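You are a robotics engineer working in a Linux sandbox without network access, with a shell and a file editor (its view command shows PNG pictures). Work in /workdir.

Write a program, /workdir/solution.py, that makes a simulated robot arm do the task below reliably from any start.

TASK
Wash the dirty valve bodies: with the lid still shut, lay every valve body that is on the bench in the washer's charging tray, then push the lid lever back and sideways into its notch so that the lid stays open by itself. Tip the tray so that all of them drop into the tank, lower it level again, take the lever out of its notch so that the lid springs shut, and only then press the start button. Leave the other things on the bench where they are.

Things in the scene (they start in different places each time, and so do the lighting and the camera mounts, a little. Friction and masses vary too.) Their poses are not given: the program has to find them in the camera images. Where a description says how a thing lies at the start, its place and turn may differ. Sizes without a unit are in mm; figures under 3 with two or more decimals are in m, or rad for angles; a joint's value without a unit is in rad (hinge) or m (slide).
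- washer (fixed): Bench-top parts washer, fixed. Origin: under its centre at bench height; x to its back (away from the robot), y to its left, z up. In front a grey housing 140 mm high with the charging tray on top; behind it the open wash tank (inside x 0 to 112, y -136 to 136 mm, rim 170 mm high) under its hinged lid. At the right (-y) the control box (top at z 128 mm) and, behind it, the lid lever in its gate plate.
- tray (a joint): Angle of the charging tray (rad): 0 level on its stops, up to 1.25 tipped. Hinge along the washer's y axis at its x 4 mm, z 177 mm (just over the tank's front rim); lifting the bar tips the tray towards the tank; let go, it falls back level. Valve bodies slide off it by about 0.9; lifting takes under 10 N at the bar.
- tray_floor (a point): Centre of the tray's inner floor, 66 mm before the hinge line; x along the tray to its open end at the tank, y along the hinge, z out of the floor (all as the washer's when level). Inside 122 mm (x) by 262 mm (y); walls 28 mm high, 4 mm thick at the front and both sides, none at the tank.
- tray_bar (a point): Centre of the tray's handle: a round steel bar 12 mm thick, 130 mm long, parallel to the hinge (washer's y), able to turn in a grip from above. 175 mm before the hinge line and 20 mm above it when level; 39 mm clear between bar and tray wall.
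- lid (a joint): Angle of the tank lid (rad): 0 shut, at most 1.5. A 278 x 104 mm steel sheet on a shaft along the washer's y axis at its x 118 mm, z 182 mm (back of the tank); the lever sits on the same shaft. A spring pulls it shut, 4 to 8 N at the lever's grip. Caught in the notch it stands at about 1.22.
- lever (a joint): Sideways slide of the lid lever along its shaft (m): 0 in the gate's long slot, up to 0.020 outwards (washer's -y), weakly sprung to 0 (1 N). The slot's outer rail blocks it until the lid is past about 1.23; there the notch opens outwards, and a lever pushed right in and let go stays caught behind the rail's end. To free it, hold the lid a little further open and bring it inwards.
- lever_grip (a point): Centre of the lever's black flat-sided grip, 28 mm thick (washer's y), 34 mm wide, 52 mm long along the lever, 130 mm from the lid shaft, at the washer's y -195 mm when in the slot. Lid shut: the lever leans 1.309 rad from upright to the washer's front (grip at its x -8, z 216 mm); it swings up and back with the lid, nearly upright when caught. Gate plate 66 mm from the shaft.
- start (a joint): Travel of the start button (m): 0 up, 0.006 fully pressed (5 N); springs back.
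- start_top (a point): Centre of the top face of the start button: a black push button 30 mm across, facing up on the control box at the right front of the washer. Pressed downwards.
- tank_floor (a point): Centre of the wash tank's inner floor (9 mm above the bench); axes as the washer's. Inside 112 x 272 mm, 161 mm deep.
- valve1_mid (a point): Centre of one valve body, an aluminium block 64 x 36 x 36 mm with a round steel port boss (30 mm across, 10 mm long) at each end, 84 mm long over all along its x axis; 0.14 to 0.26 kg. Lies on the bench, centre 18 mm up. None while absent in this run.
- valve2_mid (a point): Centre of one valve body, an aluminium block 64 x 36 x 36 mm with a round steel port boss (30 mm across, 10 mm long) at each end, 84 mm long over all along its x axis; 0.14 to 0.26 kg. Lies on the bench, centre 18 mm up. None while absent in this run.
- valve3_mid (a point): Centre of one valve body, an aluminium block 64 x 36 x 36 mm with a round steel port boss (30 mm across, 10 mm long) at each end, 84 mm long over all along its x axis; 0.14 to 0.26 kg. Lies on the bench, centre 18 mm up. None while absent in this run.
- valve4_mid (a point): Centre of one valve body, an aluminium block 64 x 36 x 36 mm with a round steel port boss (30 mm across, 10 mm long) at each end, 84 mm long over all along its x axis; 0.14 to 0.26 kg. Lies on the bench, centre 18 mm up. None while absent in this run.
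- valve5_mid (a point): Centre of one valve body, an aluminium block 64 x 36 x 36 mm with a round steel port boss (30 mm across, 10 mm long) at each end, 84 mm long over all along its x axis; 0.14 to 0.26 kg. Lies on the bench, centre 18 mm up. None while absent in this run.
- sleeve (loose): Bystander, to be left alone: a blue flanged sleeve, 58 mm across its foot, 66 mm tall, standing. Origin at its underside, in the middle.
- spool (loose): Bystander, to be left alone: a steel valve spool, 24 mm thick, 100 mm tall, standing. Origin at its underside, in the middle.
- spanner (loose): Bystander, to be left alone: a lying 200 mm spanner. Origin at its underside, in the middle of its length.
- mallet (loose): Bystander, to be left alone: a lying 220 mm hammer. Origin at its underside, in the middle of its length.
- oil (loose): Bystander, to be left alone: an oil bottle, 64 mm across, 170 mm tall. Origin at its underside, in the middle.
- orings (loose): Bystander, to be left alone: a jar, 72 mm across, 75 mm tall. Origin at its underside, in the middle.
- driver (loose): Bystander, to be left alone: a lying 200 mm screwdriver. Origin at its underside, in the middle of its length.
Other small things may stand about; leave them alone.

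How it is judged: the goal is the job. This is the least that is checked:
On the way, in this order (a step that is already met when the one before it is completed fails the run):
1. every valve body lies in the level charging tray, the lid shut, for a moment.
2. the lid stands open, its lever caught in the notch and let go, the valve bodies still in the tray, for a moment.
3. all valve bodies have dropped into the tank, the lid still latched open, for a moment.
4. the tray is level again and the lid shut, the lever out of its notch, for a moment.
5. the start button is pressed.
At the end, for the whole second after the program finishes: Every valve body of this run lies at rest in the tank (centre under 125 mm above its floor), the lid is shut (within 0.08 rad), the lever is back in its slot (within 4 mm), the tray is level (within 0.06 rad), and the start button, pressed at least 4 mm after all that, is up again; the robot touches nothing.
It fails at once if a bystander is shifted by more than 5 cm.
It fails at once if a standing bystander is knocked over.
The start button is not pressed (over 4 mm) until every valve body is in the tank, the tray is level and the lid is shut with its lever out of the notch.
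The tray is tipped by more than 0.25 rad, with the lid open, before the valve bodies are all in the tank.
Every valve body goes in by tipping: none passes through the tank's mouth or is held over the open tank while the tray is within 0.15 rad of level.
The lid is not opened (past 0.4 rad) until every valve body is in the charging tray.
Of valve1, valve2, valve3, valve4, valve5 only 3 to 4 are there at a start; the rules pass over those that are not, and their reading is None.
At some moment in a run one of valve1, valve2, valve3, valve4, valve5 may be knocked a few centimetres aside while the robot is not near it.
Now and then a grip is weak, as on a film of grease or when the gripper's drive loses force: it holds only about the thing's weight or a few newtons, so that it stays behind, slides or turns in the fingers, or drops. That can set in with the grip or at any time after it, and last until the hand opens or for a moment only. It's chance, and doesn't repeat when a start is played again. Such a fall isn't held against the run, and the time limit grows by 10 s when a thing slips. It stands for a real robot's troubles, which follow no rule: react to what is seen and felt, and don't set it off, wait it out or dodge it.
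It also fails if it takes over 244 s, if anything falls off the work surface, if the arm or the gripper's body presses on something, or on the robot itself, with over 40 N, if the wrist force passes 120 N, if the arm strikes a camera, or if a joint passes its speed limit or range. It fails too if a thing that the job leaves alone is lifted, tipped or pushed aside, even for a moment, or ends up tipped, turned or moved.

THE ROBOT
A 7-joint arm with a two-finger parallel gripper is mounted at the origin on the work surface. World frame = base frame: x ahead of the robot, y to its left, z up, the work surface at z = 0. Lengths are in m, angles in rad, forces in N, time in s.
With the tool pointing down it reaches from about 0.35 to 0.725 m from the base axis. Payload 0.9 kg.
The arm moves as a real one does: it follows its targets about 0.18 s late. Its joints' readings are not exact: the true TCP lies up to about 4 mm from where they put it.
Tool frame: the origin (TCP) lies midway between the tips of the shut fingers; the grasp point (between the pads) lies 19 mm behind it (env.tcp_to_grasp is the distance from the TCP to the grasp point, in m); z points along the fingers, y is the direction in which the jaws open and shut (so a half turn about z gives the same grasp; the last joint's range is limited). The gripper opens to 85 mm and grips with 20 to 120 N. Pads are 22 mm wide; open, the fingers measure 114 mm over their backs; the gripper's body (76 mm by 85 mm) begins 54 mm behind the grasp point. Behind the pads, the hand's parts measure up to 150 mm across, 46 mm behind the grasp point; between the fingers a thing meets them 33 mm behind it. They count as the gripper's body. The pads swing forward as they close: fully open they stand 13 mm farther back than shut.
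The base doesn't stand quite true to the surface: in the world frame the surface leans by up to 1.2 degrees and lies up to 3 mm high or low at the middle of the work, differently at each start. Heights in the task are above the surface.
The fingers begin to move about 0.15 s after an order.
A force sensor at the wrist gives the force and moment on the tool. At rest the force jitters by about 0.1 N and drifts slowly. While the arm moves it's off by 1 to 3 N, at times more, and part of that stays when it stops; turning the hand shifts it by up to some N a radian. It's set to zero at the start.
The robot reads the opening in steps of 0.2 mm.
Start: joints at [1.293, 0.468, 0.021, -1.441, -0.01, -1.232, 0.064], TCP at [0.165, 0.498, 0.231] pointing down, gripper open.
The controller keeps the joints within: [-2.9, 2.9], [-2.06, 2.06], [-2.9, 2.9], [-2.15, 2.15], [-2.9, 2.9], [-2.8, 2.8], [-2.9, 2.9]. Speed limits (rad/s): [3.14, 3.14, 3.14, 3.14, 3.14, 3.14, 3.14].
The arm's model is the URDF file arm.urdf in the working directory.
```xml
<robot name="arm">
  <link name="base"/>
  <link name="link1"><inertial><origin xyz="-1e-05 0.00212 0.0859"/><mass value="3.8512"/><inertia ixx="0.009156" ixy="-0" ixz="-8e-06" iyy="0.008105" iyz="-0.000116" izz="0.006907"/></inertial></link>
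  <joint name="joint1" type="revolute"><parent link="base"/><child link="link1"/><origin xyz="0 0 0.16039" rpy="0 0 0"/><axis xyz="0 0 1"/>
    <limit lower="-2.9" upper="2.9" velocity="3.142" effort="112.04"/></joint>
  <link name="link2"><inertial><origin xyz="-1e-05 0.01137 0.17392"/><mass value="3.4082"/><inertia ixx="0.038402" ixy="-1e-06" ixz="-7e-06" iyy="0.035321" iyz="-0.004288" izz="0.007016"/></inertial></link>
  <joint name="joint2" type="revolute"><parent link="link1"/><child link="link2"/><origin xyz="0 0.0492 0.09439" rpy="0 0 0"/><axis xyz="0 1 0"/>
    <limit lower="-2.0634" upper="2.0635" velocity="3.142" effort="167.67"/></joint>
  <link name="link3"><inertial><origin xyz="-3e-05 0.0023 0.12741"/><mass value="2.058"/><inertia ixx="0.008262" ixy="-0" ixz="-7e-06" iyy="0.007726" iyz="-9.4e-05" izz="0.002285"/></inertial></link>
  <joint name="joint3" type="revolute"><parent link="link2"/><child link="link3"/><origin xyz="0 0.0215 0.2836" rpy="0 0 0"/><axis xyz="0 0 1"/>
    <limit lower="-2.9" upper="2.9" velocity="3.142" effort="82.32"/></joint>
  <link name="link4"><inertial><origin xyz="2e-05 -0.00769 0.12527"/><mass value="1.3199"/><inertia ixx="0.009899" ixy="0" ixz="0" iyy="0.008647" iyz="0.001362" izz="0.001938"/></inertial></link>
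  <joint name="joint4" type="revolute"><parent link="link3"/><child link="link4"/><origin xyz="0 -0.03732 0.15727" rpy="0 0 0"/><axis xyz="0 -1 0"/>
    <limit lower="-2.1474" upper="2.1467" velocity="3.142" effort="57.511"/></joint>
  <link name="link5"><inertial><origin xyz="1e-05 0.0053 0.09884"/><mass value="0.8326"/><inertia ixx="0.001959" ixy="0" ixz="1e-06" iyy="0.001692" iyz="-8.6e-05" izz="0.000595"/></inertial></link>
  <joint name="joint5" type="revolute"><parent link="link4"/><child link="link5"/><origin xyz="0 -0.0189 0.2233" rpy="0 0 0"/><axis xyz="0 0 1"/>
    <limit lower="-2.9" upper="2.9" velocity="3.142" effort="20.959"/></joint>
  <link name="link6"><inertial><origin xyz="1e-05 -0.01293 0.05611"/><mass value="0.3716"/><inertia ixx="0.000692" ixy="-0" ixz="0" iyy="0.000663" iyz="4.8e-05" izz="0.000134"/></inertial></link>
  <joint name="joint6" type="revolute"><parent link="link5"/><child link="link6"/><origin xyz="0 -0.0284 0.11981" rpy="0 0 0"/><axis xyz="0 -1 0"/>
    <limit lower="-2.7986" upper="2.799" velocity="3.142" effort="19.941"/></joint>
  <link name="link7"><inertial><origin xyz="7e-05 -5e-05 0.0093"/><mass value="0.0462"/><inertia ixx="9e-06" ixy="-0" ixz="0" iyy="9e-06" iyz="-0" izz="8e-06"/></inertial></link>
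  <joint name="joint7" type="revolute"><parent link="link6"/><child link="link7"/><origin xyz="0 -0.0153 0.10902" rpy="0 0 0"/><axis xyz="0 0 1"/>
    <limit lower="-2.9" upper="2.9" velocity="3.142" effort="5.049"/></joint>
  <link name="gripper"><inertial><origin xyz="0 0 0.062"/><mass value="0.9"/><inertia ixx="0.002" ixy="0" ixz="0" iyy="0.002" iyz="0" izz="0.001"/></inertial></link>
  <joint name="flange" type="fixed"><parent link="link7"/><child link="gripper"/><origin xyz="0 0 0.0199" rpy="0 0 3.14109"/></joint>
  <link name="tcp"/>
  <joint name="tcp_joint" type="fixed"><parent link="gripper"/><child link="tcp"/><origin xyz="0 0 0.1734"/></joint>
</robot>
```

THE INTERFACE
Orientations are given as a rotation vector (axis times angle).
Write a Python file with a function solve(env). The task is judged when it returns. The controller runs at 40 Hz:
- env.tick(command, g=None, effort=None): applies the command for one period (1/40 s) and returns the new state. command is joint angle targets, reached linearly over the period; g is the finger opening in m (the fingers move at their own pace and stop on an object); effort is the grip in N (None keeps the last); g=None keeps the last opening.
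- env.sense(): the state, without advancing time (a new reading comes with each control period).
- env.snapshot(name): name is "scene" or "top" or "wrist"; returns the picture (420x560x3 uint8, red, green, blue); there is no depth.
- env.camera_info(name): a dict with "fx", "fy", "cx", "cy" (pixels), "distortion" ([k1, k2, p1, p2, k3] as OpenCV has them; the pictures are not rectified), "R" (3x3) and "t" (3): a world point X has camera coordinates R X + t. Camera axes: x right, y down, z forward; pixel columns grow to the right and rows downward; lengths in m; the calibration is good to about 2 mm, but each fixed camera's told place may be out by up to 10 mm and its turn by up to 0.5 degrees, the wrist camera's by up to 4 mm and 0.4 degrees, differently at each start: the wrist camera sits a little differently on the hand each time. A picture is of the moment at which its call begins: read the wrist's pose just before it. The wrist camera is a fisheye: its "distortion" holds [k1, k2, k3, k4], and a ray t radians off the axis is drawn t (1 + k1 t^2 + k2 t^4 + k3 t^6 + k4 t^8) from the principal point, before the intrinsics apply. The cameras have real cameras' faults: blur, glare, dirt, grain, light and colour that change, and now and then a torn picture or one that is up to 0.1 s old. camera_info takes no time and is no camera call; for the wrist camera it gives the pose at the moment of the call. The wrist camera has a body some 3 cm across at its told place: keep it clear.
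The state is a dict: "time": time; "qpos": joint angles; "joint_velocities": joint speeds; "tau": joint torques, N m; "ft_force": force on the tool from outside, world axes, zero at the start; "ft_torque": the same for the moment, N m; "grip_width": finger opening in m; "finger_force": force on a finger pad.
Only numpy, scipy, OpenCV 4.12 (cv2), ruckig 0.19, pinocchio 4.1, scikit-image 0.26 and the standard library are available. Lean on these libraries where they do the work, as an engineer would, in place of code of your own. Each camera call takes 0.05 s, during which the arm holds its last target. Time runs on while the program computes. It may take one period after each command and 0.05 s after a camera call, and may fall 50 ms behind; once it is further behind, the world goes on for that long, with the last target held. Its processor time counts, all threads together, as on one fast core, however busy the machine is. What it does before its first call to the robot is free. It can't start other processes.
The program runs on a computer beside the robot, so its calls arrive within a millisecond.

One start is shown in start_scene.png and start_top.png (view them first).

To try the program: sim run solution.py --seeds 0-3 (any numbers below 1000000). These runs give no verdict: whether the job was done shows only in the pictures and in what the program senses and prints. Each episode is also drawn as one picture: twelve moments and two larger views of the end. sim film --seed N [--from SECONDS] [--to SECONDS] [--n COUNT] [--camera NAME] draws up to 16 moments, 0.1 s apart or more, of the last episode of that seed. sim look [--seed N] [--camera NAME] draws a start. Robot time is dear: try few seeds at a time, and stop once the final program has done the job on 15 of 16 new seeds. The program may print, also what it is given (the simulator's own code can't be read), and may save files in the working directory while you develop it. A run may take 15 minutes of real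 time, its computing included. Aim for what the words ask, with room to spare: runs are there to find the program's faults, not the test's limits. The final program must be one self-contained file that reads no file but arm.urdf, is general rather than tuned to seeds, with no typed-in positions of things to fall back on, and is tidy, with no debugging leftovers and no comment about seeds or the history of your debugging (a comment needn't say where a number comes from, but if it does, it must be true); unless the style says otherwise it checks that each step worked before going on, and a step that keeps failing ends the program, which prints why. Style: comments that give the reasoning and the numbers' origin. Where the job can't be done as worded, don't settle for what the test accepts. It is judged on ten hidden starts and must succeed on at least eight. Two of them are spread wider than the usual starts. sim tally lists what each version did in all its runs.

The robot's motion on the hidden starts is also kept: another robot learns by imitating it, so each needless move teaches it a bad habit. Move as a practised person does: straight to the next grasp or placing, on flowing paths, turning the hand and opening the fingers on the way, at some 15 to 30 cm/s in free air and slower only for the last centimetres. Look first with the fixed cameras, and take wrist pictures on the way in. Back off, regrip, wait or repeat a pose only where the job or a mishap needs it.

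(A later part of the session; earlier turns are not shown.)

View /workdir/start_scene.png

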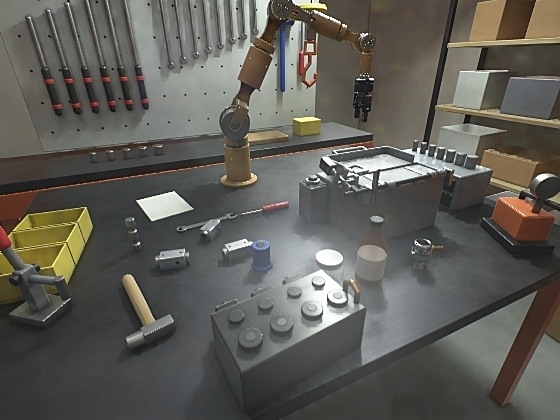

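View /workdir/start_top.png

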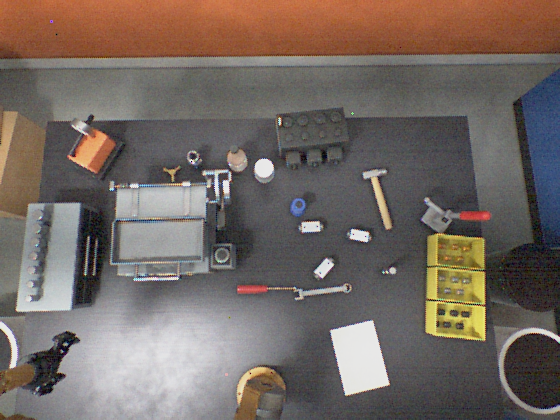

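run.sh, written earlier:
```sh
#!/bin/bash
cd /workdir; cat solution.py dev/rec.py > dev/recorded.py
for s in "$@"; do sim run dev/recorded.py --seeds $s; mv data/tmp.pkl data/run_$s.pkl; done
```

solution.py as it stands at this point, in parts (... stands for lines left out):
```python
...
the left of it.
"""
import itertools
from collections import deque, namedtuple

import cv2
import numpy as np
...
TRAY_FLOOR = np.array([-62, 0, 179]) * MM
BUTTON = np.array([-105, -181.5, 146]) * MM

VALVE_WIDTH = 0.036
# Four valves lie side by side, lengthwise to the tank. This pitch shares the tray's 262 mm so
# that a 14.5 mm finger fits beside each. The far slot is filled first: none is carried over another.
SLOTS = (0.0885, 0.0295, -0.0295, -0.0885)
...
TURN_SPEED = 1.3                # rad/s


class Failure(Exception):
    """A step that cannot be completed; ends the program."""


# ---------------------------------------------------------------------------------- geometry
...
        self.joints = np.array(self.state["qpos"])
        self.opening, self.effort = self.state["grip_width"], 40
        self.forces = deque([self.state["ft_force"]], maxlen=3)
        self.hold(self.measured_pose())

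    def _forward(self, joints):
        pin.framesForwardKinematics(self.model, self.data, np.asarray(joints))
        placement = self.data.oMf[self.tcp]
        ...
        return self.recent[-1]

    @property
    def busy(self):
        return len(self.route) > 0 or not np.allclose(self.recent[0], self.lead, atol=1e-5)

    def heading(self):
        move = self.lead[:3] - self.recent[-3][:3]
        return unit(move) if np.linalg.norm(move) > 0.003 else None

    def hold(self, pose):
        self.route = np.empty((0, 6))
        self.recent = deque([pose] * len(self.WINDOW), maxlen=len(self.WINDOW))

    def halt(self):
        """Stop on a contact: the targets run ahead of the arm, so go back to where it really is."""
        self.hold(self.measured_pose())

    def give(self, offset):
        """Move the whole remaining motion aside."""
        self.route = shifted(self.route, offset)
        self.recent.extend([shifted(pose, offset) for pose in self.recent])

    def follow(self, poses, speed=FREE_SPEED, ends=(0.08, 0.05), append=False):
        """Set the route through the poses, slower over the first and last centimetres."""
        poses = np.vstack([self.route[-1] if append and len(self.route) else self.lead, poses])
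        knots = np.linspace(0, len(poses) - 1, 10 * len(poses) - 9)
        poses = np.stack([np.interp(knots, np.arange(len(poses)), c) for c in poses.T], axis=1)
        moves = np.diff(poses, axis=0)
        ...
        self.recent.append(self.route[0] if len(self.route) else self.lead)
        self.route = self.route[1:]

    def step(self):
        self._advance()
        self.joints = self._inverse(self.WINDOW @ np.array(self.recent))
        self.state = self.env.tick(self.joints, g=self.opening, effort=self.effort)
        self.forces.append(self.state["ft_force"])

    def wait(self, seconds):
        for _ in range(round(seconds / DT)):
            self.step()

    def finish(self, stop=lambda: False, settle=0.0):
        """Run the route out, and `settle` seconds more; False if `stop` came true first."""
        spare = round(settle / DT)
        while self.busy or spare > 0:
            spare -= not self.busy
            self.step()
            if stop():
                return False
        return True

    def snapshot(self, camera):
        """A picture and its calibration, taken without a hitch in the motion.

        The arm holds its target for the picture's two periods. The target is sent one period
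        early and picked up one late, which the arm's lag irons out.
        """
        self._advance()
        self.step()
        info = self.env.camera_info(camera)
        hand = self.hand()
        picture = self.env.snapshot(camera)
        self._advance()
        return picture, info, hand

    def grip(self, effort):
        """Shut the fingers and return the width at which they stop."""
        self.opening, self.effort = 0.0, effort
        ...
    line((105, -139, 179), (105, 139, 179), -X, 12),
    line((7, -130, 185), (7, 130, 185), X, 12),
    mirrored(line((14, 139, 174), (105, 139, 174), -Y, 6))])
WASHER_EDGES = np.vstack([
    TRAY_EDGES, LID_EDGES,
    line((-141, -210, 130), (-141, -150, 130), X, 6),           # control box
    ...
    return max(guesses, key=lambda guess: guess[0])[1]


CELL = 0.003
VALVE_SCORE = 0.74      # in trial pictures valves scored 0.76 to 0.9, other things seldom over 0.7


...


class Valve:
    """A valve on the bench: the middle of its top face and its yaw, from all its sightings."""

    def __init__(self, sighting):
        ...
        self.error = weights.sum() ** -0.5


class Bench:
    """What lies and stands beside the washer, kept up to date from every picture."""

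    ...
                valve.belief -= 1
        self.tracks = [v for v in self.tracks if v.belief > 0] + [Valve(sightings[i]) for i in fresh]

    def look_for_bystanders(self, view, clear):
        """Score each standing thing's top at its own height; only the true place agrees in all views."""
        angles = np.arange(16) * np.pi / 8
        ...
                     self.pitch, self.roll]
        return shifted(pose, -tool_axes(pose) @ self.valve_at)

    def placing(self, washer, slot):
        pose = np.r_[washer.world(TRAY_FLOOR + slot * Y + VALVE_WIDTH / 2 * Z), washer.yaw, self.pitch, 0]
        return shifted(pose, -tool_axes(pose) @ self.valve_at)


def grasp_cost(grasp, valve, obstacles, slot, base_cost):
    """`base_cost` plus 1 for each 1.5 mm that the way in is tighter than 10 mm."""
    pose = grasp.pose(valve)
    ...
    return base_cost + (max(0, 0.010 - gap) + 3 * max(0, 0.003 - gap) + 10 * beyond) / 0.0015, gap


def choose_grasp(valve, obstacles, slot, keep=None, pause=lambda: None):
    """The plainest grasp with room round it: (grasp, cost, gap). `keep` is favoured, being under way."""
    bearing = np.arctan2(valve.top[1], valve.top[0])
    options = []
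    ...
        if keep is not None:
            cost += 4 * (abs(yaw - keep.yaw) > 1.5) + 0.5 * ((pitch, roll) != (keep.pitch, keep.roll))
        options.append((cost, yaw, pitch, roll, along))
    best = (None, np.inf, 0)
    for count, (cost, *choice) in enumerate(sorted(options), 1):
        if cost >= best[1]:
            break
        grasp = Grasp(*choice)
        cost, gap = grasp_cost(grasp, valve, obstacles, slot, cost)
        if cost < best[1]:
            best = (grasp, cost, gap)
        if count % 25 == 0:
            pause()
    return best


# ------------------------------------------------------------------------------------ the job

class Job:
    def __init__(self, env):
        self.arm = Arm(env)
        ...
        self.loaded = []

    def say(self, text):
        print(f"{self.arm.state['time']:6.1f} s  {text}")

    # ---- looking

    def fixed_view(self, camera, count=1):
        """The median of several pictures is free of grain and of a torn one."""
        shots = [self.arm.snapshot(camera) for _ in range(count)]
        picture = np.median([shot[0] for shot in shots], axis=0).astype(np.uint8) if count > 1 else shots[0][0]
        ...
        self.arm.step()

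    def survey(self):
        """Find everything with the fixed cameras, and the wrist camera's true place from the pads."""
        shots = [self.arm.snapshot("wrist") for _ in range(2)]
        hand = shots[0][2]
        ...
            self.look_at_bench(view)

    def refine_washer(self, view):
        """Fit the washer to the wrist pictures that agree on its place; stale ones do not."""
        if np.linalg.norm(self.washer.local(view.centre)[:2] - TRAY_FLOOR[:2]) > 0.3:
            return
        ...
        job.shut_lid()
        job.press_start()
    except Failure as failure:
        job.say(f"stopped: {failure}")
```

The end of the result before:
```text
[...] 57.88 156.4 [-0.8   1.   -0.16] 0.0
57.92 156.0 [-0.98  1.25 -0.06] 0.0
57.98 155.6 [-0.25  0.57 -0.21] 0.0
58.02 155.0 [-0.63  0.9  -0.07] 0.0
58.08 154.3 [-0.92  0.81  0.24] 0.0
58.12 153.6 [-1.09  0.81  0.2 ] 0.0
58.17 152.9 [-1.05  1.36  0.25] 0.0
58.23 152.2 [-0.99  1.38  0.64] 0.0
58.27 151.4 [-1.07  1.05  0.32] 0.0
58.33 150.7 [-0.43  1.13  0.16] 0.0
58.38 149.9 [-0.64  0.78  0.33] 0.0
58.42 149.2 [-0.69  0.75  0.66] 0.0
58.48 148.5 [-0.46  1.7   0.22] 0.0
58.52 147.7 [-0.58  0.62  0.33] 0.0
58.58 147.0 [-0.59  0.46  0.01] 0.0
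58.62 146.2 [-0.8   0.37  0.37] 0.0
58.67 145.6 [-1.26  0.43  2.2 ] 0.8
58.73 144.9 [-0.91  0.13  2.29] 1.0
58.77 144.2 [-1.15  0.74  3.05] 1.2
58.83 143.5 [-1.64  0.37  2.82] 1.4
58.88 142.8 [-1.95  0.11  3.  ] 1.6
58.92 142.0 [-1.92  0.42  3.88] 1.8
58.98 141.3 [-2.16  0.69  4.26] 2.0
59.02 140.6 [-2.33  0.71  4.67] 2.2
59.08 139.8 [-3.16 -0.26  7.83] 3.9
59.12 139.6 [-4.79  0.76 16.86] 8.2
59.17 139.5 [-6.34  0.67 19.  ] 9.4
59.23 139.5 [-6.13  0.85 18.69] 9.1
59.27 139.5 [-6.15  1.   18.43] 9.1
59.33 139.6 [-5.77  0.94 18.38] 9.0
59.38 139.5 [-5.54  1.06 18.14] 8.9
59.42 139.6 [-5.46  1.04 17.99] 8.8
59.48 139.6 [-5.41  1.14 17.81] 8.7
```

```bash
cd /workdir; cp solution.py dev/v1.py; cat > dev/edit1.py <<'PY'
s=open('dev/v1.py').read()
def rep(a,b):
    global s
    assert s.count(a)==1,(s.count(a),a); s=s.replace(a,b)
def between(a,b,new):
    global s
    i=s.index(a); j=s.index(b,i) if b else len(s); s=s[:i]+new+s[j:]
rep("from collections import deque, namedtuple\n","from collections import Counter, deque, namedtuple\nfrom contextlib import contextmanager\n")
rep('''class Failure(Exception):
    """A step that cannot be completed; ends the program."""
''','''class Mishap(Exception):
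    """A step went wrong and may be tried again."""


class Failure(Exception):
    """The job cannot be finished; ends the program."""
''')
rep("        self.hold(self.measured_pose())\n\n    def _forward","        self.watches = []\n        self.halt()\n\n    def _forward")
between("    @property\n    def busy(self):","    def heading","")
between("    def hold(self, pose):","    def follow(",'''    def halt(self):
        """Stop on a contact: the targets run ahead of the arm, so go back to where it really is."""
        self.route = np.empty((0, 6))
        self.recent = deque([self.measured_pose()] * len(self.WINDOW), maxlen=len(self.WINDOW))
        self.slack = np.zeros(3)        # how far the hand has given way to a thing it holds

    def brake(self):
        """Come to a smooth stop; whatever the hand has given way becomes part of its pose."""
        self.route = np.empty((0, 6))
        self.recent.extend([shifted(pose, self.slack) for pose in self.recent])
        self.slack = np.zeros(3)

''')
between("    def step(self):","    def snapshot(",'''    def step(self):
        self._advance()
        self.joints = self._inverse(shifted(self.WINDOW @ np.array(self.recent), self.slack))
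        self.state = self.env.tick(self.joints, g=self.opening, effort=self.effort)
        self.forces.append(self.state["ft_force"])
        for watch in self.watches:
            watch()

    @contextmanager
    def watching(self, *watches):
        """Call these after every control period."""
        before, self.watches = self.watches, self.watches + list(watches)
        try:
            yield
        finally:
            self.watches = before

    def wait(self, seconds):
        for _ in range(round(seconds / DT)):
            self.step()

    def finish(self, longer, until=lambda: False):
        """Run the route out and `longer` seconds more; True if `until` came true first.

        Window and lag leave the hand a few mm short 0.25 s after its route, and at rest by 0.55 s.
        """
        for _ in range(len(self.route) + round(longer / DT)):
            self.step()
            if until():
                return True
        return False

''')
between("    def grip(self, effort):","# ------",'''    def close(self, effort):
        """Order the fingers shut; they take 0.15 s to start, which is time to plan in."""
        self.opening, self.effort = 0.0, effort
        self.step()

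    def grips(self, thickness):
        """Wait for the fingers to stop; True if they did so on something this thick."""
        widths = deque(maxlen=3)
        for _ in range(40):
            self.step()
            widths.append(self.width)
            stalled = len(widths) == 3 and np.ptp(widths) < 0.001
            if stalled and (self.state["finger_force"] > 5 or self.width < 0.002):
                break
        return abs(self.width - thickness) < 0.004

    def release(self, opening):
        """Open the fingers and wait until they are off the thing they held."""
        free = min(self.width + 0.002, opening - 0.001)
        self.opening = opening
        for _ in range(30):
            self.step()
            if self.width > free:
                break


''')
rep("WASHER_EDGES = np.vstack([",'''# The same lid standing open; what lies behind its edges then may be darker or brighter.
OPEN_LID_EDGES = np.vstack([line((8, -139, 177), (8, 139, 177), EITHER, 12),
                            mirrored(line((10, 139, 175), (105, 139, 175), EITHER, 6))])
OPEN_LID_EDGES[:, :3] = (OPEN_LID_EDGES[:, :3] - LID_SHAFT) @ turn(LID_CAUGHT * Y).T + LID_SHAFT
OPEN_LID_EDGES[:, 3:6] = OPEN_LID_EDGES[:, 3:6] @ turn(LID_CAUGHT * Y).T
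WASHER_EDGES = np.vstack([''')
rep("CELL = 0.003\n",'''def lid_evidence(view, washer):
    """(how much better the shut lid fits than the open one, how well the level tray fits).

    In trial pictures the first was about 0.35 with the lid shut and about -0.1 with it open.
    """
    frame, tray = fit_edges([view], washer, TRAY_EDGES, *(((12, 4), LEVEL) if view.fisheye else ((5, 3), FLAT)))
    shut, raised = (fit_edges([view], frame, edges, (4,), (1e-3,) * 3 + (1e-4,) * 3)[1]
                    for edges in (LID_EDGES, OPEN_LID_EDGES))
    return shut - raised, tray


CELL = 0.003
''')
rep('''    """A valve on the bench: the middle''','''    """A lying valve: the middle''')
between("class Bench:","    def look_for_bystanders",'''class Tracker:
    """The valves on one level surface, kept up to date from every picture."""

    def __init__(self, cells, allowed):
        self.cells, self.allowed = cells, allowed
        self.tracks = []

    @property
    def valves(self):
        """Those seen in at least two pictures more than they were missed in."""
        return [valve for valve in self.tracks if valve.belief >= 2]

    def look_for_valves(self, view, clear):
        pixels = view.project(self.cells)
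        shown = sample(clear, pixels)
        scores, yaws = valve_scores(view, self.cells)
        sightings = sight_valves(view, self.cells, scores * shown * self.allowed, yaws)
        missed, fresh = list(self.tracks), set(range(len(sightings)))
        pairs = [(np.linalg.norm(valve.top[:2] - sighting.top[:2]), i, valve)
                 for valve in self.tracks for i, sighting in enumerate(sightings)]
        for distance, i, valve in sorted(pairs, key=lambda pair: pair[0]):
            if distance < 0.055 and i in fresh and valve in missed:     # a knock moves one a few cm
                valve.add(sightings[i])
                fresh.remove(i)
                missed.remove(valve)
        for valve in missed:
            # A miss counts only where the place is in plain sight, near, and not lost in glare.
            near = np.linalg.norm(self.cells[..., :2] - valve.top[:2], axis=-1) < 0.045
            plain = near.any() and shown[near].all() and sample(view.grey, pixels[near][None]).mean() < 190
            close = np.linalg.norm(valve.top - view.centre) < 0.55 or not view.fisheye
            if plain and close and scores[near].max() < VALVE_SCORE - 0.1:
                valve.belief -= 1
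        self.tracks = [v for v in self.tracks if v.belief > 0] + [Valve(sightings[i]) for i in fresh]


def tray_tracker(washer):
    cells = grid((-0.17, 0.05), (-0.18, 0.18), TRAY_FLOOR[2] + VALVE_WIDTH, CELL)
    inside = (np.abs(cells - TRAY_FLOOR)[..., :2] < (0.05, 0.118)).all(axis=-1)
    return Tracker(washer.world(cells), inside)


class Bench(Tracker):
    """The valves and the standing bystanders within reach, beside and before the washer."""

    def __init__(self, washer):
        cells = grid((0.22, 0.87), (-0.66, washer.origin[1]), VALVE_WIDTH + 0.002, CELL)
        super().__init__(cells, np.hypot(cells[..., 0], cells[..., 1]) < 0.78)
        self.evidence = {kind: np.zeros(cells.shape[:2], np.float32) for kind in ("sleeve", "spool", "jar")}
        self.looks = {kind: np.full(cells.shape[:2], 2, np.float32) for kind in self.evidence}

''')
rep('''    def placing(self, washer, slot):''','''    def placing(self, washer, slot):
        """The pose that lays the valve on the tray's floor, `slot` to the left of its middle."""''')
rep("# ------------------------------------------------------------------------------------ the job",'''def free_slot(loaded):
    """The first of SLOTS with room for a valve and the fingers, given the (x, y, yaw) of those in
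    the tray. After a drop into the tray there may be none: then the roomiest place."""
    def room(slot):
        needs = [((x, slot), 0.018) for x in (-0.024, 0, 0.024)] + [((0, slot + y), 0.007) for y in (0.03, -0.03)]
        gaps = [np.hypot(x + s * np.cos(yaw) - TRAY_FLOOR[0] - at[0], y + s * np.sin(yaw) - at[1]) - radius - 0.018
                for x, y, yaw in loaded for s in (-0.024, 0, 0.024) for at, radius in needs]
        return min(gaps + [0])

    return max([*SLOTS, *np.linspace(SLOTS[0], SLOTS[-1], 31)], key=room)


# ------------------------------------------------------------------------------------ the job''')
between("class Job:",None,open('dev/job.py').read())
open('solution.py','w').write(s)
PY
cat > dev/job.py <<'E'
class Job:
    """What is known about the job, and its steps. Which step comes next follows from what is
    known, so after a mishap the work carries on from wherever things really stand."""

    def __init__(self, env):
        self.arm = Arm(env)
        self.mount_error = np.zeros(3)      # of the wrist camera, in the tool frame
        self.washer = self.bench = None
        self.washer_views = []
        self.washer_support = 0             # wrist pictures that agree on the washer's place
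        self.held = None                    # the Grasp of the valve in the hand
        self.dropped = None                 # where the hand was when it lost one
        self.count = 3                      # valves known to exist; the task has at least 3
        self.loaded = []                    # (x, y, yaw) on the washer of those in the tray
        self.lid_open = self.emptied = self.started = False

    def say(self, text):
        print(f"{self.arm.state['time']:6.1f} s  {text}")

    def run(self):
        self.survey()
        mishaps = Counter()
        while not self.started:
            step = self.next_step()
            try:
                step()
            except Mishap as mishap:
                self.say(f"{step.__name__}: {mishap}")
                mishaps[step.__name__, len(self.loaded)] += 1
                self.recover(step)
                if max(mishaps.values()) >= ATTEMPTS:
                    raise Failure(f"{step.__name__} went wrong {ATTEMPTS} times, last because {mishap}")

    def next_step(self):
        if self.emptied:
            return self.shut_lid if self.lid_open else self.press_start
        if self.lid_open:
            return self.tip_tray
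        if self.held:
            return self.place_valve
        if self.dropped is not None:
            return self.find_dropped
        if self.bench.valves:
            return self.take_valve
        return self.open_lid if len(self.loaded) >= self.count else self.search

    def recover(self, step):
        """Stop, let go of anything but a valve, draw back, and see how the lid stands."""
        arm = self.arm
        pressing = np.linalg.norm(arm.force) > 10
        arm.halt() if pressing else arm.brake()
        at_washer = step in (self.open_lid, self.tip_tray, self.shut_lid, self.press_start)
        if not self.held:
            arm.release(0.036 if step == self.tip_tray else 0.05)
        if pressing or at_washer or arm.lead[2] < 0.08:
            back = backed(arm.lead, 0.06)
            arm.follow([back if overreach(back) == 0 else backed(arm.lead, 0.02)])
        arm.finish(0.55)
        if at_washer and (step != self.open_lid or self.touched_lever):
            views = [self.wrist_view(), self.fixed_view("top"), self.wrist_view(), self.fixed_view("top")]
            self.lid_open = not self.lid_looks_shut([lid_evidence(view, self.washer) for view in views])

    # ---- looking

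    def fixed_view(self, camera, count=1):
        """The median of several pictures is free of grain and of a torn one."""
        shots = [self.arm.snapshot(camera) for _ in range(count)]
        picture, info, hand = shots[-1]
        if count > 1:
            picture = np.median([shot[0] for shot in shots], axis=0).astype(np.uint8)
        view = View(picture, info, self.arm.state["time"], False)
        spheres = hand_spheres(self.arm.width, self.held and self.held.valve_at)
        view.hide_spheres(hand.world(spheres[:, :3]), spheres[:, 3])
        return view

    def wrist_view(self):
        picture, info, hand = self.arm.snapshot("wrist")
        view = View(picture, info, self.arm.state["time"], True)
        view.centre += hand.axes @ self.mount_error
        spheres = hand_spheres(self.arm.width)
        spheres = spheres[spheres[:, 2] > -0.13]        # the parts that stand before the camera
        view.hide_spheres(hand.world(spheres[:, :3]), spheres[:, 3])
        return view

    def obstacles(self, but=None):
        return Obstacles(self.washer, self.lid_open, self.bench.cylinders(but))

    def look_at_bench(self, view):
        """The work is cut into pieces that each fit in before the arm's next target is due."""
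        clear = view.clear_of(Obstacles(self.washer, self.lid_open))
        self.bench.look_for_valves(view, clear)
        self.arm.step()
        self.bench.look_for_bystanders(view, clear)
        self.arm.step()

    def look_from_fixed_cameras(self):
        for camera in ("top", "scene"):
            self.look_at_bench(self.fixed_view(camera))

    def survey(self):
        """Find everything with the fixed cameras, and the wrist camera's true place from the pads."""
        shots = [self.arm.snapshot("wrist") for _ in range(2)]
        hand = shots[0][2]
        views = [View(picture, info, 0, True) for picture, info, _ in shots]
        pads, _ = fit_edges(views, hand, PAD_EDGES, (10, 4), (0.003,) * 3 + (1e-5,) * 3)
        self.mount_error = -hand.local(pads.origin)
        top, scene = self.fixed_view("top", 3), self.fixed_view("scene", 3)
        self.washer = find_washer(top, [scene, self.wrist_view()])
        self.bench = Bench(self.washer)
        for view in (top, scene):
            self.look_at_bench(view)

    def refine_washer(self, view):
        """Fit the washer to the wrist pictures that agree on its place; stale ones do not."""
        if self.loaded or np.linalg.norm(self.washer.local(view.centre)[:2] - TRAY_FLOOR[:2]) > 0.3:
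            return
        frame, match = fit_edges([view], self.washer, WASHER_EDGES, (16, 8, 4), LEVEL)
        if match < 0.42:                    # good views score 0.5 to 0.65, wrong places about 0.25
            return
        self.washer_views.append((view, frame, match))
        views, frames, matches = zip(*self.washer_views)
        origins = np.array([frame.origin for frame in frames])
        agree = np.linalg.norm(origins[:, None] - origins, axis=2) < 0.006
        best = np.argmax(agree @ matches)
        views = list(itertools.compress(views, agree[best]))
        start = Frame(origins[agree[best]].mean(axis=0), turn(frames[best].yaw * Z))
        self.arm.step()
        self.washer, _ = fit_edges(views[-6:], start, WASHER_EDGES, (4, 3), LEANING)
        self.washer_support = len(views)
        self.arm.step()

    @staticmethod
    def lid_looks_shut(evidence):
        """Weigh `lid_evidence` by how well each picture shows the washer."""
        shutness, tray = np.transpose(evidence)
        return np.average(shutness, weights=tray ** 4 + 1e-9) > 0.13

    # ---- moving

    def no_bump(self, limit):
        """A watch for forces over `limit`, once the hand has left the contact it started from."""
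        start = self.arm.hand().origin

        def watch():
            if np.linalg.norm(self.arm.force) > limit and np.linalg.norm(self.arm.hand().origin - start) > 0.012:
                raise Mishap("the hand met something")
        return watch

    def still_gripping(self, thickness, thing):
        def watch():
            if self.arm.width < thickness - 0.006:
                raise Mishap(f"the {thing} slipped out of the fingers")
        return watch

    def yielding(self, hinge, sideways):
        """A watch that lets the hand give way along the radius of a hinge, and along it if `sideways`.

        The arm measured about 3 N/mm stiff and lags 0.18 s, so 0.8 mm/s per N is stable. The
        first 3 N may be the sensor's own error.
        """
        def watch():
            arm = self.arm
            radial = (self.washer.local(arm.hand().world(-TCP_TO_GRASP * Z)) - hinge) * [1, 0, 1]
            for direction in [unit(radial)] + [Y] * sideways:
                direction = self.washer.axes @ direction
                push = (arm.force - rest) @ direction
                arm.slack += 0.0008 * DT * (push - np.clip(push, -3, 3)) * direction

        rest = self.free_force
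        return watch

    def fly(self, goal, opening, enter, look=None, via=None):
        """Make for a pose, setting the fingers and handing wrist pictures to `look` on the way.
        Returns with the last centimetres of the route still to run."""
        arm = self.arm
        arm.brake()
        start = arm.lead
        # Among the washer's parts the fingers first draw straight back, and keep their opening.
        obstacles, spheres = self.obstacles(), hand_spheres(max(opening, arm.opening))
        leave = 0.045 if obstacles.clearance(start[None], spheres)[0] < 0.02 else 0
        arm.follow(plan_path(start, goal, obstacles, spheres, leave, enter, via=via))
        with arm.watching(self.no_bump(20)):
            while len(arm.route) > 8:
                if np.linalg.norm(arm.hand().origin - start[:3]) >= 0.7 * leave:
                    arm.opening = opening
                if look:
                    look(self.wrist_view())
                arm.wait(min(0.125, (len(arm.route) - 8) * DT))
        arm.opening = opening

    def take_hold(self, thickness, thing):
        """Finish a flight by gripping. The fingers are ordered early, to arrive with the hand."""
        arm = self.arm
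        with arm.watching(self.no_bump(15)):
            arm.finish(0.3)
        self.free_force = arm.force
        arm.close(30)       # several times the 10 N needed, and light enough to let the thing turn
        if not arm.grips(thickness):
            raise Mishap(f"the fingers did not close on the {thing}")

    # ---- loading the tray

    def lookout(self, point):
        """The pose from which the wrist camera looks straight down on a point."""
        pose = np.r_[point[:2] - 0.06 * self.washer.axes[:2, 0], 0.3, self.washer.yaw, 0, 0]
        pose[:2] *= np.clip(np.hypot(*pose[:2]), 0.38, 0.62) / np.hypot(*pose[:2])
        return pose

    def over_washer(self):
        """A bend for the first flight, so that the wrist camera passes over the whole washer."""
        return None if self.washer_views else self.washer.world([-0.17, 0.1, 0.42])

    def take_valve(self):
        """Take the valve that is easiest to take: that may make room round the others."""
        arm = self.arm
        slot = free_slot(self.loaded)
        choices = [(*choose_grasp(v, self.obstacles(v), slot, pause=arm.step), v) for v in self.bench.valves]
        grasp, _, valve = min(choices, key=lambda c: c[1] + 3 * np.linalg.norm(c[2].top - self.washer.origin))
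        grasp = self.approach(valve, grasp, slot)
        self.count = max(self.count, len(self.loaded) + 1)
        rest = arm.force
        if arm.finish(0.25, until=lambda: np.linalg.norm(arm.force - rest) > 12):
            arm.halt()
            # Just short of the goal it is only the bench, a little higher than it looked.
            if np.linalg.norm(arm.lead[:3] - grasp.pose(valve)[:3]) > 0.012:
                raise Mishap("the fingers came down on something")
            arm.follow([backed(arm.lead, 0.003)])
        arm.close(60)
        if not arm.grips(VALVE_WIDTH):
            valve.belief = 2
            raise Mishap("the fingers did not close on the valve")
        self.bench.tracks.remove(valve)
        self.held = grasp

    def approach(self, valve, grasp, slot):
        """Fly towards a valve, correcting the goal from pictures on the way; returns the grasp."""
        arm = self.arm
        arm.brake()
        start, goal, obstacles = arm.lead, grasp.pose(valve), self.obstacles(valve)
        leave = 0.045 if obstacles.clearance(start[None], hand_spheres(arm.opening))[0] < 0.01 else 0
        arm.follow(plan_path(start, goal, obstacles, hand_spheres(grasp.opening), leave, 0.06, via=self.over_washer()))
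        with arm.watching(self.no_bump(20)):
            while len(arm.route) > 10:
                if np.linalg.norm(arm.hand().origin - start[:3]) >= leave:
                    arm.opening = grasp.opening
                view = self.wrist_view()
                self.refine_washer(view)
                self.look_at_bench(view)
                if valve not in self.bench.tracks:
                    raise Mishap("the valve is no longer where it was seen")
                # From 0.35 m on the wrist camera shows what stands round the valve.
                if len(arm.route) > 25 and np.linalg.norm(arm.lead[:2] - goal[:2]) < 0.35:
                    grasp, _ = choose_grasp(valve, self.obstacles(valve), slot, grasp, arm.step)
                change, goal = grasp.pose(valve) - goal, grasp.pose(valve)
                if np.abs(change[3:]).max() > 0.5:
                    arm.follow(plan_path(arm.lead, goal, self.obstacles(valve), hand_spheres(grasp.opening),
                                         0, 0.06, arm.heading()), ends=(FREE_SPEED, 0.05))
                else:
                    arm.bend(change)
                arm.wait(0.075)
        arm.opening = grasp.opening
        if valve.error > 0.004:
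            valve.belief -= 1
            raise Mishap("the wrist camera has not seen the valve well enough")
        if self.washer_support < 2:
            raise Failure("the wrist camera does not find the washer where the top camera put it")
        self.say(f"DBG valve at {valve.top.round(4)} w {self.washer.local(valve.top).round(3)} yaw {valve.yaw:.2f} err {valve.error:.4f} grasp {grasp.yaw:.2f} {grasp.pitch} {grasp.roll} {grasp.valve_at.round(3)} cost {grasp_cost(grasp, valve, self.obstacles(valve), slot):.1f}")
        return grasp

    def place_valve(self):
        """Carry the valve to the tray and lower it until the floor is felt."""
        arm, grasp, slot = self.arm, self.held, free_slot(self.loaded)
        goal = grasp.placing(self.washer, slot)
        above = shifted(goal, 0.045 * Z)
        path = plan_path(arm.lead, above, self.obstacles(), hand_spheres(VALVE_WIDTH, grasp.valve_at),
                         0.05 if arm.lead[2] < 0.06 else 0, 0)
        # The valve's height in the hand is known to about 5 mm: creep from 4 mm above to 12 below.
        arm.follow(np.vstack([path, shifted(goal, 0.004 * Z)]), ends=(0.08, 0.035))
        arm.follow([shifted(goal, -0.012 * Z)], speed=0.025, append=True)

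        def holding_valve():
            if arm.width < VALVE_WIDTH - 0.006:
                self.held, self.dropped = None, arm.hand().origin
                self.count = max(self.count, len(self.loaded) + len(self.bench.valves) + 1)
                raise Mishap("the valve slipped out of the fingers")

        def within(distance):
            return lambda: np.linalg.norm(arm.hand().origin[:2] - goal[:2]) < distance

        with arm.watching(holding_valve):
            with arm.watching(self.no_bump(20)):
                # Over the washer the arm is out of the fixed cameras' way: has anything moved?
                arm.finish(0, until=within(0.16))
                self.look_from_fixed_cameras()
                arm.finish(0, until=within(0.008))
            recent = deque(maxlen=16)

            def touching():
                recent.append(arm.force[2])
                return recent[-1] > np.median(recent) + 4 or np.linalg.norm(arm.force) > 15

            touched = arm.finish(0.55, until=touching)
        arm.halt()
        height = arm.lead[2] - goal[2]
        self.say(f"DBG touch {touched} {height:.4f}")
        arm.release(VALVE_WIDTH + 0.009)
        self.held = None
        if touched and height < 0.011:
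            self.loaded.append((TRAY_FLOOR[0], slot, 0.0))
            self.say(f"valve {len(self.loaded)} lies in the tray")
        else:
            self.dropped = arm.hand().origin
            self.count = max(self.count, len(self.loaded) + len(self.bench.valves) + 1)
            raise Mishap("the valve did not come down on the tray's floor as expected")

    def all_found(self):
        return len(self.loaded) + len(self.bench.valves) >= self.count

    def find_dropped(self):
        """Look for a lost valve: from where the hand is, then from over the tray and over the bench."""
        arm, tray = self.arm, tray_tracker(self.washer)
        fell_at = self.washer.local(self.dropped)
        over_tray = (np.abs(fell_at - TRAY_FLOOR)[:2] < (0.055, 0.125)).all()

        def look(view):
            tray.look_for_valves(view, view.clear)
            arm.step()
            self.look_at_bench(view)

        beside = self.washer.world([0, -0.33, 0])
        for point in (None, self.washer.world(TRAY_FLOOR), beside):
            if point is not None:
                self.fly(self.lookout(point), 0.05, 0, look)
                arm.finish(0.4)
            if point is not None or not over_tray:
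                for _ in range(2):
                    look(self.wrist_view())
                self.look_from_fixed_cameras()
            # Shadows in the tray can pass for a valve in one picture or two, but not in four.
            seen = sorted((v for v in tray.valves if v.belief >= 4), key=lambda v: v.error)
            if not self.all_found() and len(seen) > len(self.loaded):
                self.loaded = [(*self.washer.local(v.top)[:2], v.yaw - self.washer.yaw)
                               for v in seen[:len(self.loaded) + 1]]
                self.say("the valve has landed in the tray")
            if self.all_found():
                break
        else:
            if not over_tray:
                raise Failure("a dropped valve is neither on the open bench nor in the tray")
            self.say("the valve was let go inside the tray's walls and is not on the bench: it counts as loaded")
            self.loaded.append((*fell_at[:2], 0.0))
        self.dropped = None

    def search(self):
        """Fewer valves are known than there must be: pass the wrist camera over the bench."""
        def look(view):
            self.refine_washer(view)
            self.look_at_bench(view)

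        for aside in (0.33, 0.6):
            self.fly(self.lookout(self.washer.world([0, -aside, 0])), 0.05, 0, look, self.over_washer())
            if self.bench.valves:
                return
        raise Failure(f"only {len(self.loaded)} of at least {self.count} valves were found")

    # ---- lever, tray and button

    def lever_pose(self, angle, out=0.0):
        """The hand on the lever's grip with the lid at `angle` and the lever slid `out`.

        The hand pitches with the lever as far as the arm's reach allows, and the flat grip
        twists between the pads for the rest. More than 0.6 rad would straighten the wrist.
        """
        def pose(angle, out, pitch):
            lean = LEVER_LEAN - angle
            point = LID_SHAFT + (LEVER_LENGTH + 0.003) * np.array([-np.sin(lean), 0, np.cos(lean)]) - out * Y
            return backed(holding(self.washer.world(point), LEVER_WIDTH, self.washer.yaw, pitch), 0.003)

        pitches = np.arange(0, 0.9, 0.05)
        shut = min(pitches, key=lambda p: 1e3 * overreach(pose(0, 0, p)) + abs(p - 0.6))
        raised = min(pitches, key=lambda p: 1e3 * overreach(backed(pose(1.4, NOTCH_DEPTH, p), 0.05)) + abs(p - 0.1))
        return np.array([pose(a, out, np.interp(a, (0, 1.3), (shut, raised))) for a in np.atleast_1d(angle)])

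    def push_along(self, direction):
        """The force on the hand along a washer axis, since it took hold."""
        return (self.arm.force - self.free_force) @ self.washer.axes @ direction

    def lever_not_jammed(self):
        if abs(self.push_along(Y)) > 25 or self.push_along(X) > 30:
            raise Mishap("the lever is blocked by the gate")

    def open_lid(self):
        arm = self.arm
        self.touched_lever = False

        def look(view):
            self.look_at_bench(view)
            if self.bench.valves:
                raise Mishap("there is still a valve on the bench")

        # The notch opens from 1.23 to 1.5 rad, and the twisting grip was seen to lag the hand by
        # up to 0.1 rad. Sideways the hand goes 2 mm beyond the notch, so the lever is pressed home.
        swing = self.lever_pose(np.linspace(0, 1.45, 30))
        settle = self.lever_pose(np.linspace(1.45, 1.1, 8), NOTCH_DEPTH + 0.002)
        self.fly(swing[0], 0.05, 0.05, look)
        self.touched_lever = True
        self.take_hold(LEVER_WIDTH, "lever")
        with arm.watching(self.still_gripping(LEVER_WIDTH, "lever"), self.lever_not_jammed):
            with arm.watching(self.yielding(LID_SHAFT, True)):
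                arm.follow(swing, 0.15)
                arm.finish(0.05)
            with arm.watching(self.yielding(LID_SHAFT, False)):
                arm.follow(settle[:1], 0.05)
                arm.finish(0.15)
                # The spring pulls the hand forward until the rail's end takes the lever.
                arm.follow(settle, 0.04)
                caught = arm.finish(0.4, until=lambda: self.push_along(X) > 5)
        arm.halt()
        self.say(f"DBG caught {caught} {self.washer.local(arm.hand().world(-TCP_TO_GRASP * Z)).round(4)}")
        if not caught or self.washer.local(arm.lead[:3])[1] > LID_SHAFT[1] - NOTCH_DEPTH / 2:
            raise Mishap("the lever was not felt to catch in the notch")
        arm.release(0.05)
        self.lid_open = True
        self.say("the lever is caught in the notch")

    def tip_tray(self):
        arm = self.arm
        # Valves slide off by about 0.9 rad and the tray stops at 1.25.
        bar = [self.washer.world(TRAY_HINGE + turn(angle * Y) @ TRAY_BAR) for angle in np.linspace(0, 1.12, 24)]
        swing = np.array([holding(point, BAR_WIDTH, self.washer.yaw + np.pi / 2) for point in bar])
        evidence = []
        # Open 36 mm, the inner finger keeps 12 mm from the tray's wall.
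        self.fly(swing[0], 0.036, 0.04, lambda view: evidence.append(lid_evidence(view, self.washer)))
        self.say(f"DBG lid {np.round(evidence, 2).tolist()}")
        if self.lid_looks_shut(evidence + [lid_evidence(self.fixed_view("top"), self.washer)]):
            raise Mishap("the lid has not stayed open")
        self.take_hold(BAR_WIDTH, "bar")
        with arm.watching(self.still_gripping(BAR_WIDTH, "bar"), self.yielding(TRAY_HINGE, True)):
            arm.follow(swing, 0.15)
            arm.finish(0.6)                 # the last valve needs a moment to slide
            arm.follow(swing[::-1], 0.17)
            arm.finish(0.35, until=lambda: len(arm.route) < 8 and self.push_along(Z) > 8)
        arm.halt() if self.push_along(Z) > 8 else arm.brake()
        arm.opening = 0.036
        tray = tray_tracker(self.washer)
        for view in (self.wrist_view(), self.fixed_view("top")):
            tray.look_for_valves(view, view.clear)
        arm.release(0.036)
        if tray.valves:
            raise Mishap("a valve is still in the tray")
        self.emptied = True
        self.say("the tray is empty and level")

    def shut_lid(self):
        arm = self.arm
        caught, lifted = self.lever_pose([LID_CAUGHT, 1.39], NOTCH_DEPTH - 0.001)
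        # The lever is guided most of the way; the spring shuts the last 0.1 rad, without a slam.
        swing = self.lever_pose(np.linspace(1.39, 0.1, 28))
        self.fly(caught, 0.05, 0.045)
        self.take_hold(LEVER_WIDTH, "lever")
        with arm.watching(self.still_gripping(LEVER_WIDTH, "lever"), self.lever_not_jammed):
            with arm.watching(self.yielding(LID_SHAFT, False)):
                arm.follow([lifted], 0.06)
                arm.follow(swing[:1], 0.05, append=True)
                arm.finish(0.1)
            with arm.watching(self.yielding(LID_SHAFT, True)):
                arm.follow(swing, 0.17, ends=(0.05, 0.05))
                arm.finish(0.3)
        arm.release(0.05)
        self.lid_open = False
        self.say("the lever is out of the notch")

    def press_start(self):
        arm = self.arm
        # Shut fingers press; the hand leans a little away from the tray's wall.
        top = np.r_[self.washer.world(BUTTON), self.washer.yaw, 0, 0.08]
        evidence = []
        self.fly(shifted(top, 0.006 * Z), 0, 0.03, lambda view: evidence.append(lid_evidence(view, self.washer)))
        evidence.append(lid_evidence(self.fixed_view("top"), self.washer))
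        self.say(f"DBG lid {np.round(evidence, 2).tolist()}")
        if not self.lid_looks_shut(evidence) or max(tray for _, tray in evidence) < 0.45:
            raise Mishap("the lid does not look shut, or the tray not level")
        arm.follow([shifted(top, -0.02 * Z)], 0.02, append=True)
        heights, forces = [], []

        def bottomed():
            heights.append(arm.hand().origin[2])
            forces.append(arm.force[2])
            return forces[-1] > np.median(forces) + 7

        stopped = arm.finish(0.4, until=bottomed)
        arm.halt()
        # A button, unlike its collar, pushes back with 2 to 5 N over the 6 mm before its stop.
        before, forces = np.array(heights) - heights[-1], np.array(forces)
        stroke, free = forces[(before > 0.001) & (before < 0.005)], forces[before > 0.008]
        self.say(f"DBG pressed {stopped} {heights[-1] - top[2]:.4f} {np.median(stroke) - np.median(free):.2f} {len(free)}")
        if not (stopped and len(stroke) and len(free) and np.median(stroke) > np.median(free) + 1):
            raise Mishap("the button's stroke was not felt")
        arm.follow([backed(top, 0.05)])
        arm.finish(0.55)
        self.started = True
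        self.say("the start button has been pressed")


def solve(env):
    job = Job(env)
    try:
        job.run()
    except Failure as failure:
        job.arm.brake()
        job.arm.finish(0.55)
        job.say(f"stopped: {failure}")
E
cat >> dev/edit1.py <<'PY'
rep("VALVE_WIDTH = 0.036\n","LEVER_WIDTH, BAR_WIDTH, VALVE_WIDTH = 0.028, 0.012, 0.036\n")
between("def grasp_cost(","def choose_grasp(",'''def grasp_cost(grasp, valve, obstacles, slot):
    """1 for each 1.5 mm that the way in is tighter than 10 mm; more near contact or out of reach."""
    pose = grasp.pose(valve)
    poses = np.array([backed(pose, distance) for distance in (0, 0.02, 0.04, 0.06)])
    gap = obstacles.clearance(poses, hand_spheres(grasp.opening)).min()
    beyond = overreach(np.vstack([poses, grasp.placing(obstacles.washer, slot)])).max()
    return (max(0, 0.010 - gap) + 3 * max(0, 0.003 - gap) + 10 * beyond) / 0.0015


''')
rep("(grasp, cost, gap). `keep`","(grasp, cost). `keep`")
rep("best = (None, np.inf, 0)","best = (None, np.inf)")
rep("        cost, gap = grasp_cost(grasp, valve, obstacles, slot, cost)\n","        cost += grasp_cost(grasp, valve, obstacles, slot)\n")
rep("best = (grasp, cost, gap)","best = (grasp, cost)")
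rep("        self.lid_open = self.emptied = self.started = False\n","        self.free_force = np.zeros(3)       # the force reading just before the last grip\n        self.touched_lever = self.lid_open = self.emptied = self.started = False\n")
open('solution.py','w').write(s)
PY
python dev/edit1.py && dev/run.sh 0 4
```

```text
seed 0: ran (49.98 s, 0.82 s of it while the program computed)
  peaks (forces smoothed over 0.04 s; joint_speed as a share of its limit): {'wrist_N': 40.99, 'joint_speed': 0.57}
  printed:
       5.0 s  DBG valve at [ 0.5526 -0.1756  0.0358] w [ 0.071 -0.463  0.03 ] yaw -0.10 err 0.0009 grasp -0.05 0 0 [ 0.     0.    -0.008] cost 0.0
      10.1 s  DBG touch True -0.0061
      10.3 s  valve 1 lies in the tray
      13.3 s  DBG valve at [0.4533 0.0098 0.0407] w [-0.045 -0.287  0.033] yaw 0.91 err 0.0012 grasp 0.94 0.2 0 [ 0.     0.    -0.008] cost 0.0
      17.6 s  DBG touch True -0.0031
      17.8 s  valve 2 lies in the tray
      21.1 s  DBG valve at [ 0.3638 -0.231   0.0388] w [-0.112 -0.535  0.032] yaw 1.11 err 0.0011 grasp 1.15 0 0 [ 0.     0.    -0.008] cost 24.0
      25.6 s  DBG touch True -0.0024
      25.7 s  valve 3 lies in the tray
      28.7 s  DBG valve at [ 0.6173 -0.1025  0.0367] w [ 0.128 -0.384  0.032] yaw -1.07 err 0.0013 grasp -1.07 0 0.3 [ 0.     0.    -0.006] cost 0.4
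      33.0 s  DBG touch True -0.0018
      33.2 s  valve 4 lies in the tray
      35.7 s  open_lid: the lever is blocked by the gate
      39.2 s  open_lid: the lever is blocked by the gate
      42.8 s  open_lid: the lever is blocked by the gate
      46.4 s  open_lid: the lever is blocked by the gate
      48.6 s  stopped: open_lid went wrong 4 times, last because the lever is blocked by the gate
seed 0 drawn, picture: /workdir/pics/film_18_0.png
1 run
seed 4: ran (63.33 s, 0.92 s of it while the program computed)
  peaks (forces smoothed over 0.04 s; joint_speed as a share of its limit): {'wrist_N': 84.39, 'joint_speed': 0.6}
  printed:
       4.9 s  DBG valve at [ 0.5208 -0.129   0.0381] w [-0.037 -0.285  0.032] yaw 0.37 err 0.0023 grasp 0.44 0 0 [-0.011  0.    -0.008] cost 17.1
       9.6 s  DBG touch True -0.0048
       9.8 s  valve 1 lies in the tray
      13.0 s  DBG valve at [ 0.3643 -0.3139  0.0348] w [-0.179 -0.481  0.023] yaw -0.03 err 0.0020 grasp -0.03 0 0 [ 0.     0.    -0.008] cost 0.0
      13.0 s  take_valve: the fingers came down on something
      15.0 s  DBG valve at [ 0.3643 -0.3139  0.0348] w [-0.179 -0.481  0.023] yaw -0.03 err 0.0020 grasp -0.03 0 0 [ 0.     0.    -0.008] cost 0.0
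      15.1 s  take_valve: the fingers came down on something
      17.2 s  DBG valve at [ 0.3643 -0.3139  0.0348] w [-0.179 -0.481  0.023] yaw -0.03 err 0.0020 grasp -0.03 0 0 [ 0.     0.    -0.008] cost 0.0
      17.2 s  take_valve: the fingers came down on something
      19.3 s  DBG valve at [ 0.3643 -0.3139  0.0348] w [-0.179 -0.481  0.023] yaw -0.03 err 0.0020 grasp -0.03 0 0 [ 0.     0.    -0.008] cost 0.0
      24.3 s  DBG touch True -0.0105
      24.4 s  valve 2 lies in the tray
      27.9 s  DBG valve at [ 0.5382 -0.4329  0.0371] w [ 0.003 -0.586  0.029] yaw 0.17 err 0.0016 grasp 0.17 0 0 [ 0.     0.    -0.008] cost 0.0
      32.9 s  DBG touch True -0.0070
      33.0 s  valve 3 lies in the tray
      35.9 s  DBG valve at [ 0.6352 -0.2194  0.0381] w [ 0.084 -0.366  0.034] yaw 0.84 err 0.0010 grasp 0.86 0 0 [ 0.     0.    -0.008] cost 0.0
      40.2 s  DBG touch True -0.0046
      40.4 s  valve 4 lies in the tray
      45.5 s  DBG caught True [ 0.1165 -0.2168  0.3181]
      45.6 s  the lever is caught in the notch
      47.8 s  DBG lid [[-0.16, 0.0], [-0.17, 0.0], [-0.13, 0.0], [-0.0, 0.0], [-0.12, 0.69], [-0.07, 0.67], [-0.06, 0.69], [0.06, 0.69], [-0.02, 0.6], [0.1, 0.63], [-0.12, 0.62]]
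      52.8 s  the tray is empty and level
      58.5 s  the lever is out of the notch
      59.8 s  DBG lid [[0.43, 0.65], [0.45, 0.65], [0.41, 0.66], [0.38, 0.71], [0.44, 0.62], [0.29, 0.66], [0.37, 0.6], [0.16, 0.6]]
      60.8 s  DBG pressed True -0.0039 3.02 22
      61.9 s  the start button has been pressed
seed 4 drawn, picture: /workdir/pics/film_19_4.png
1 run
```

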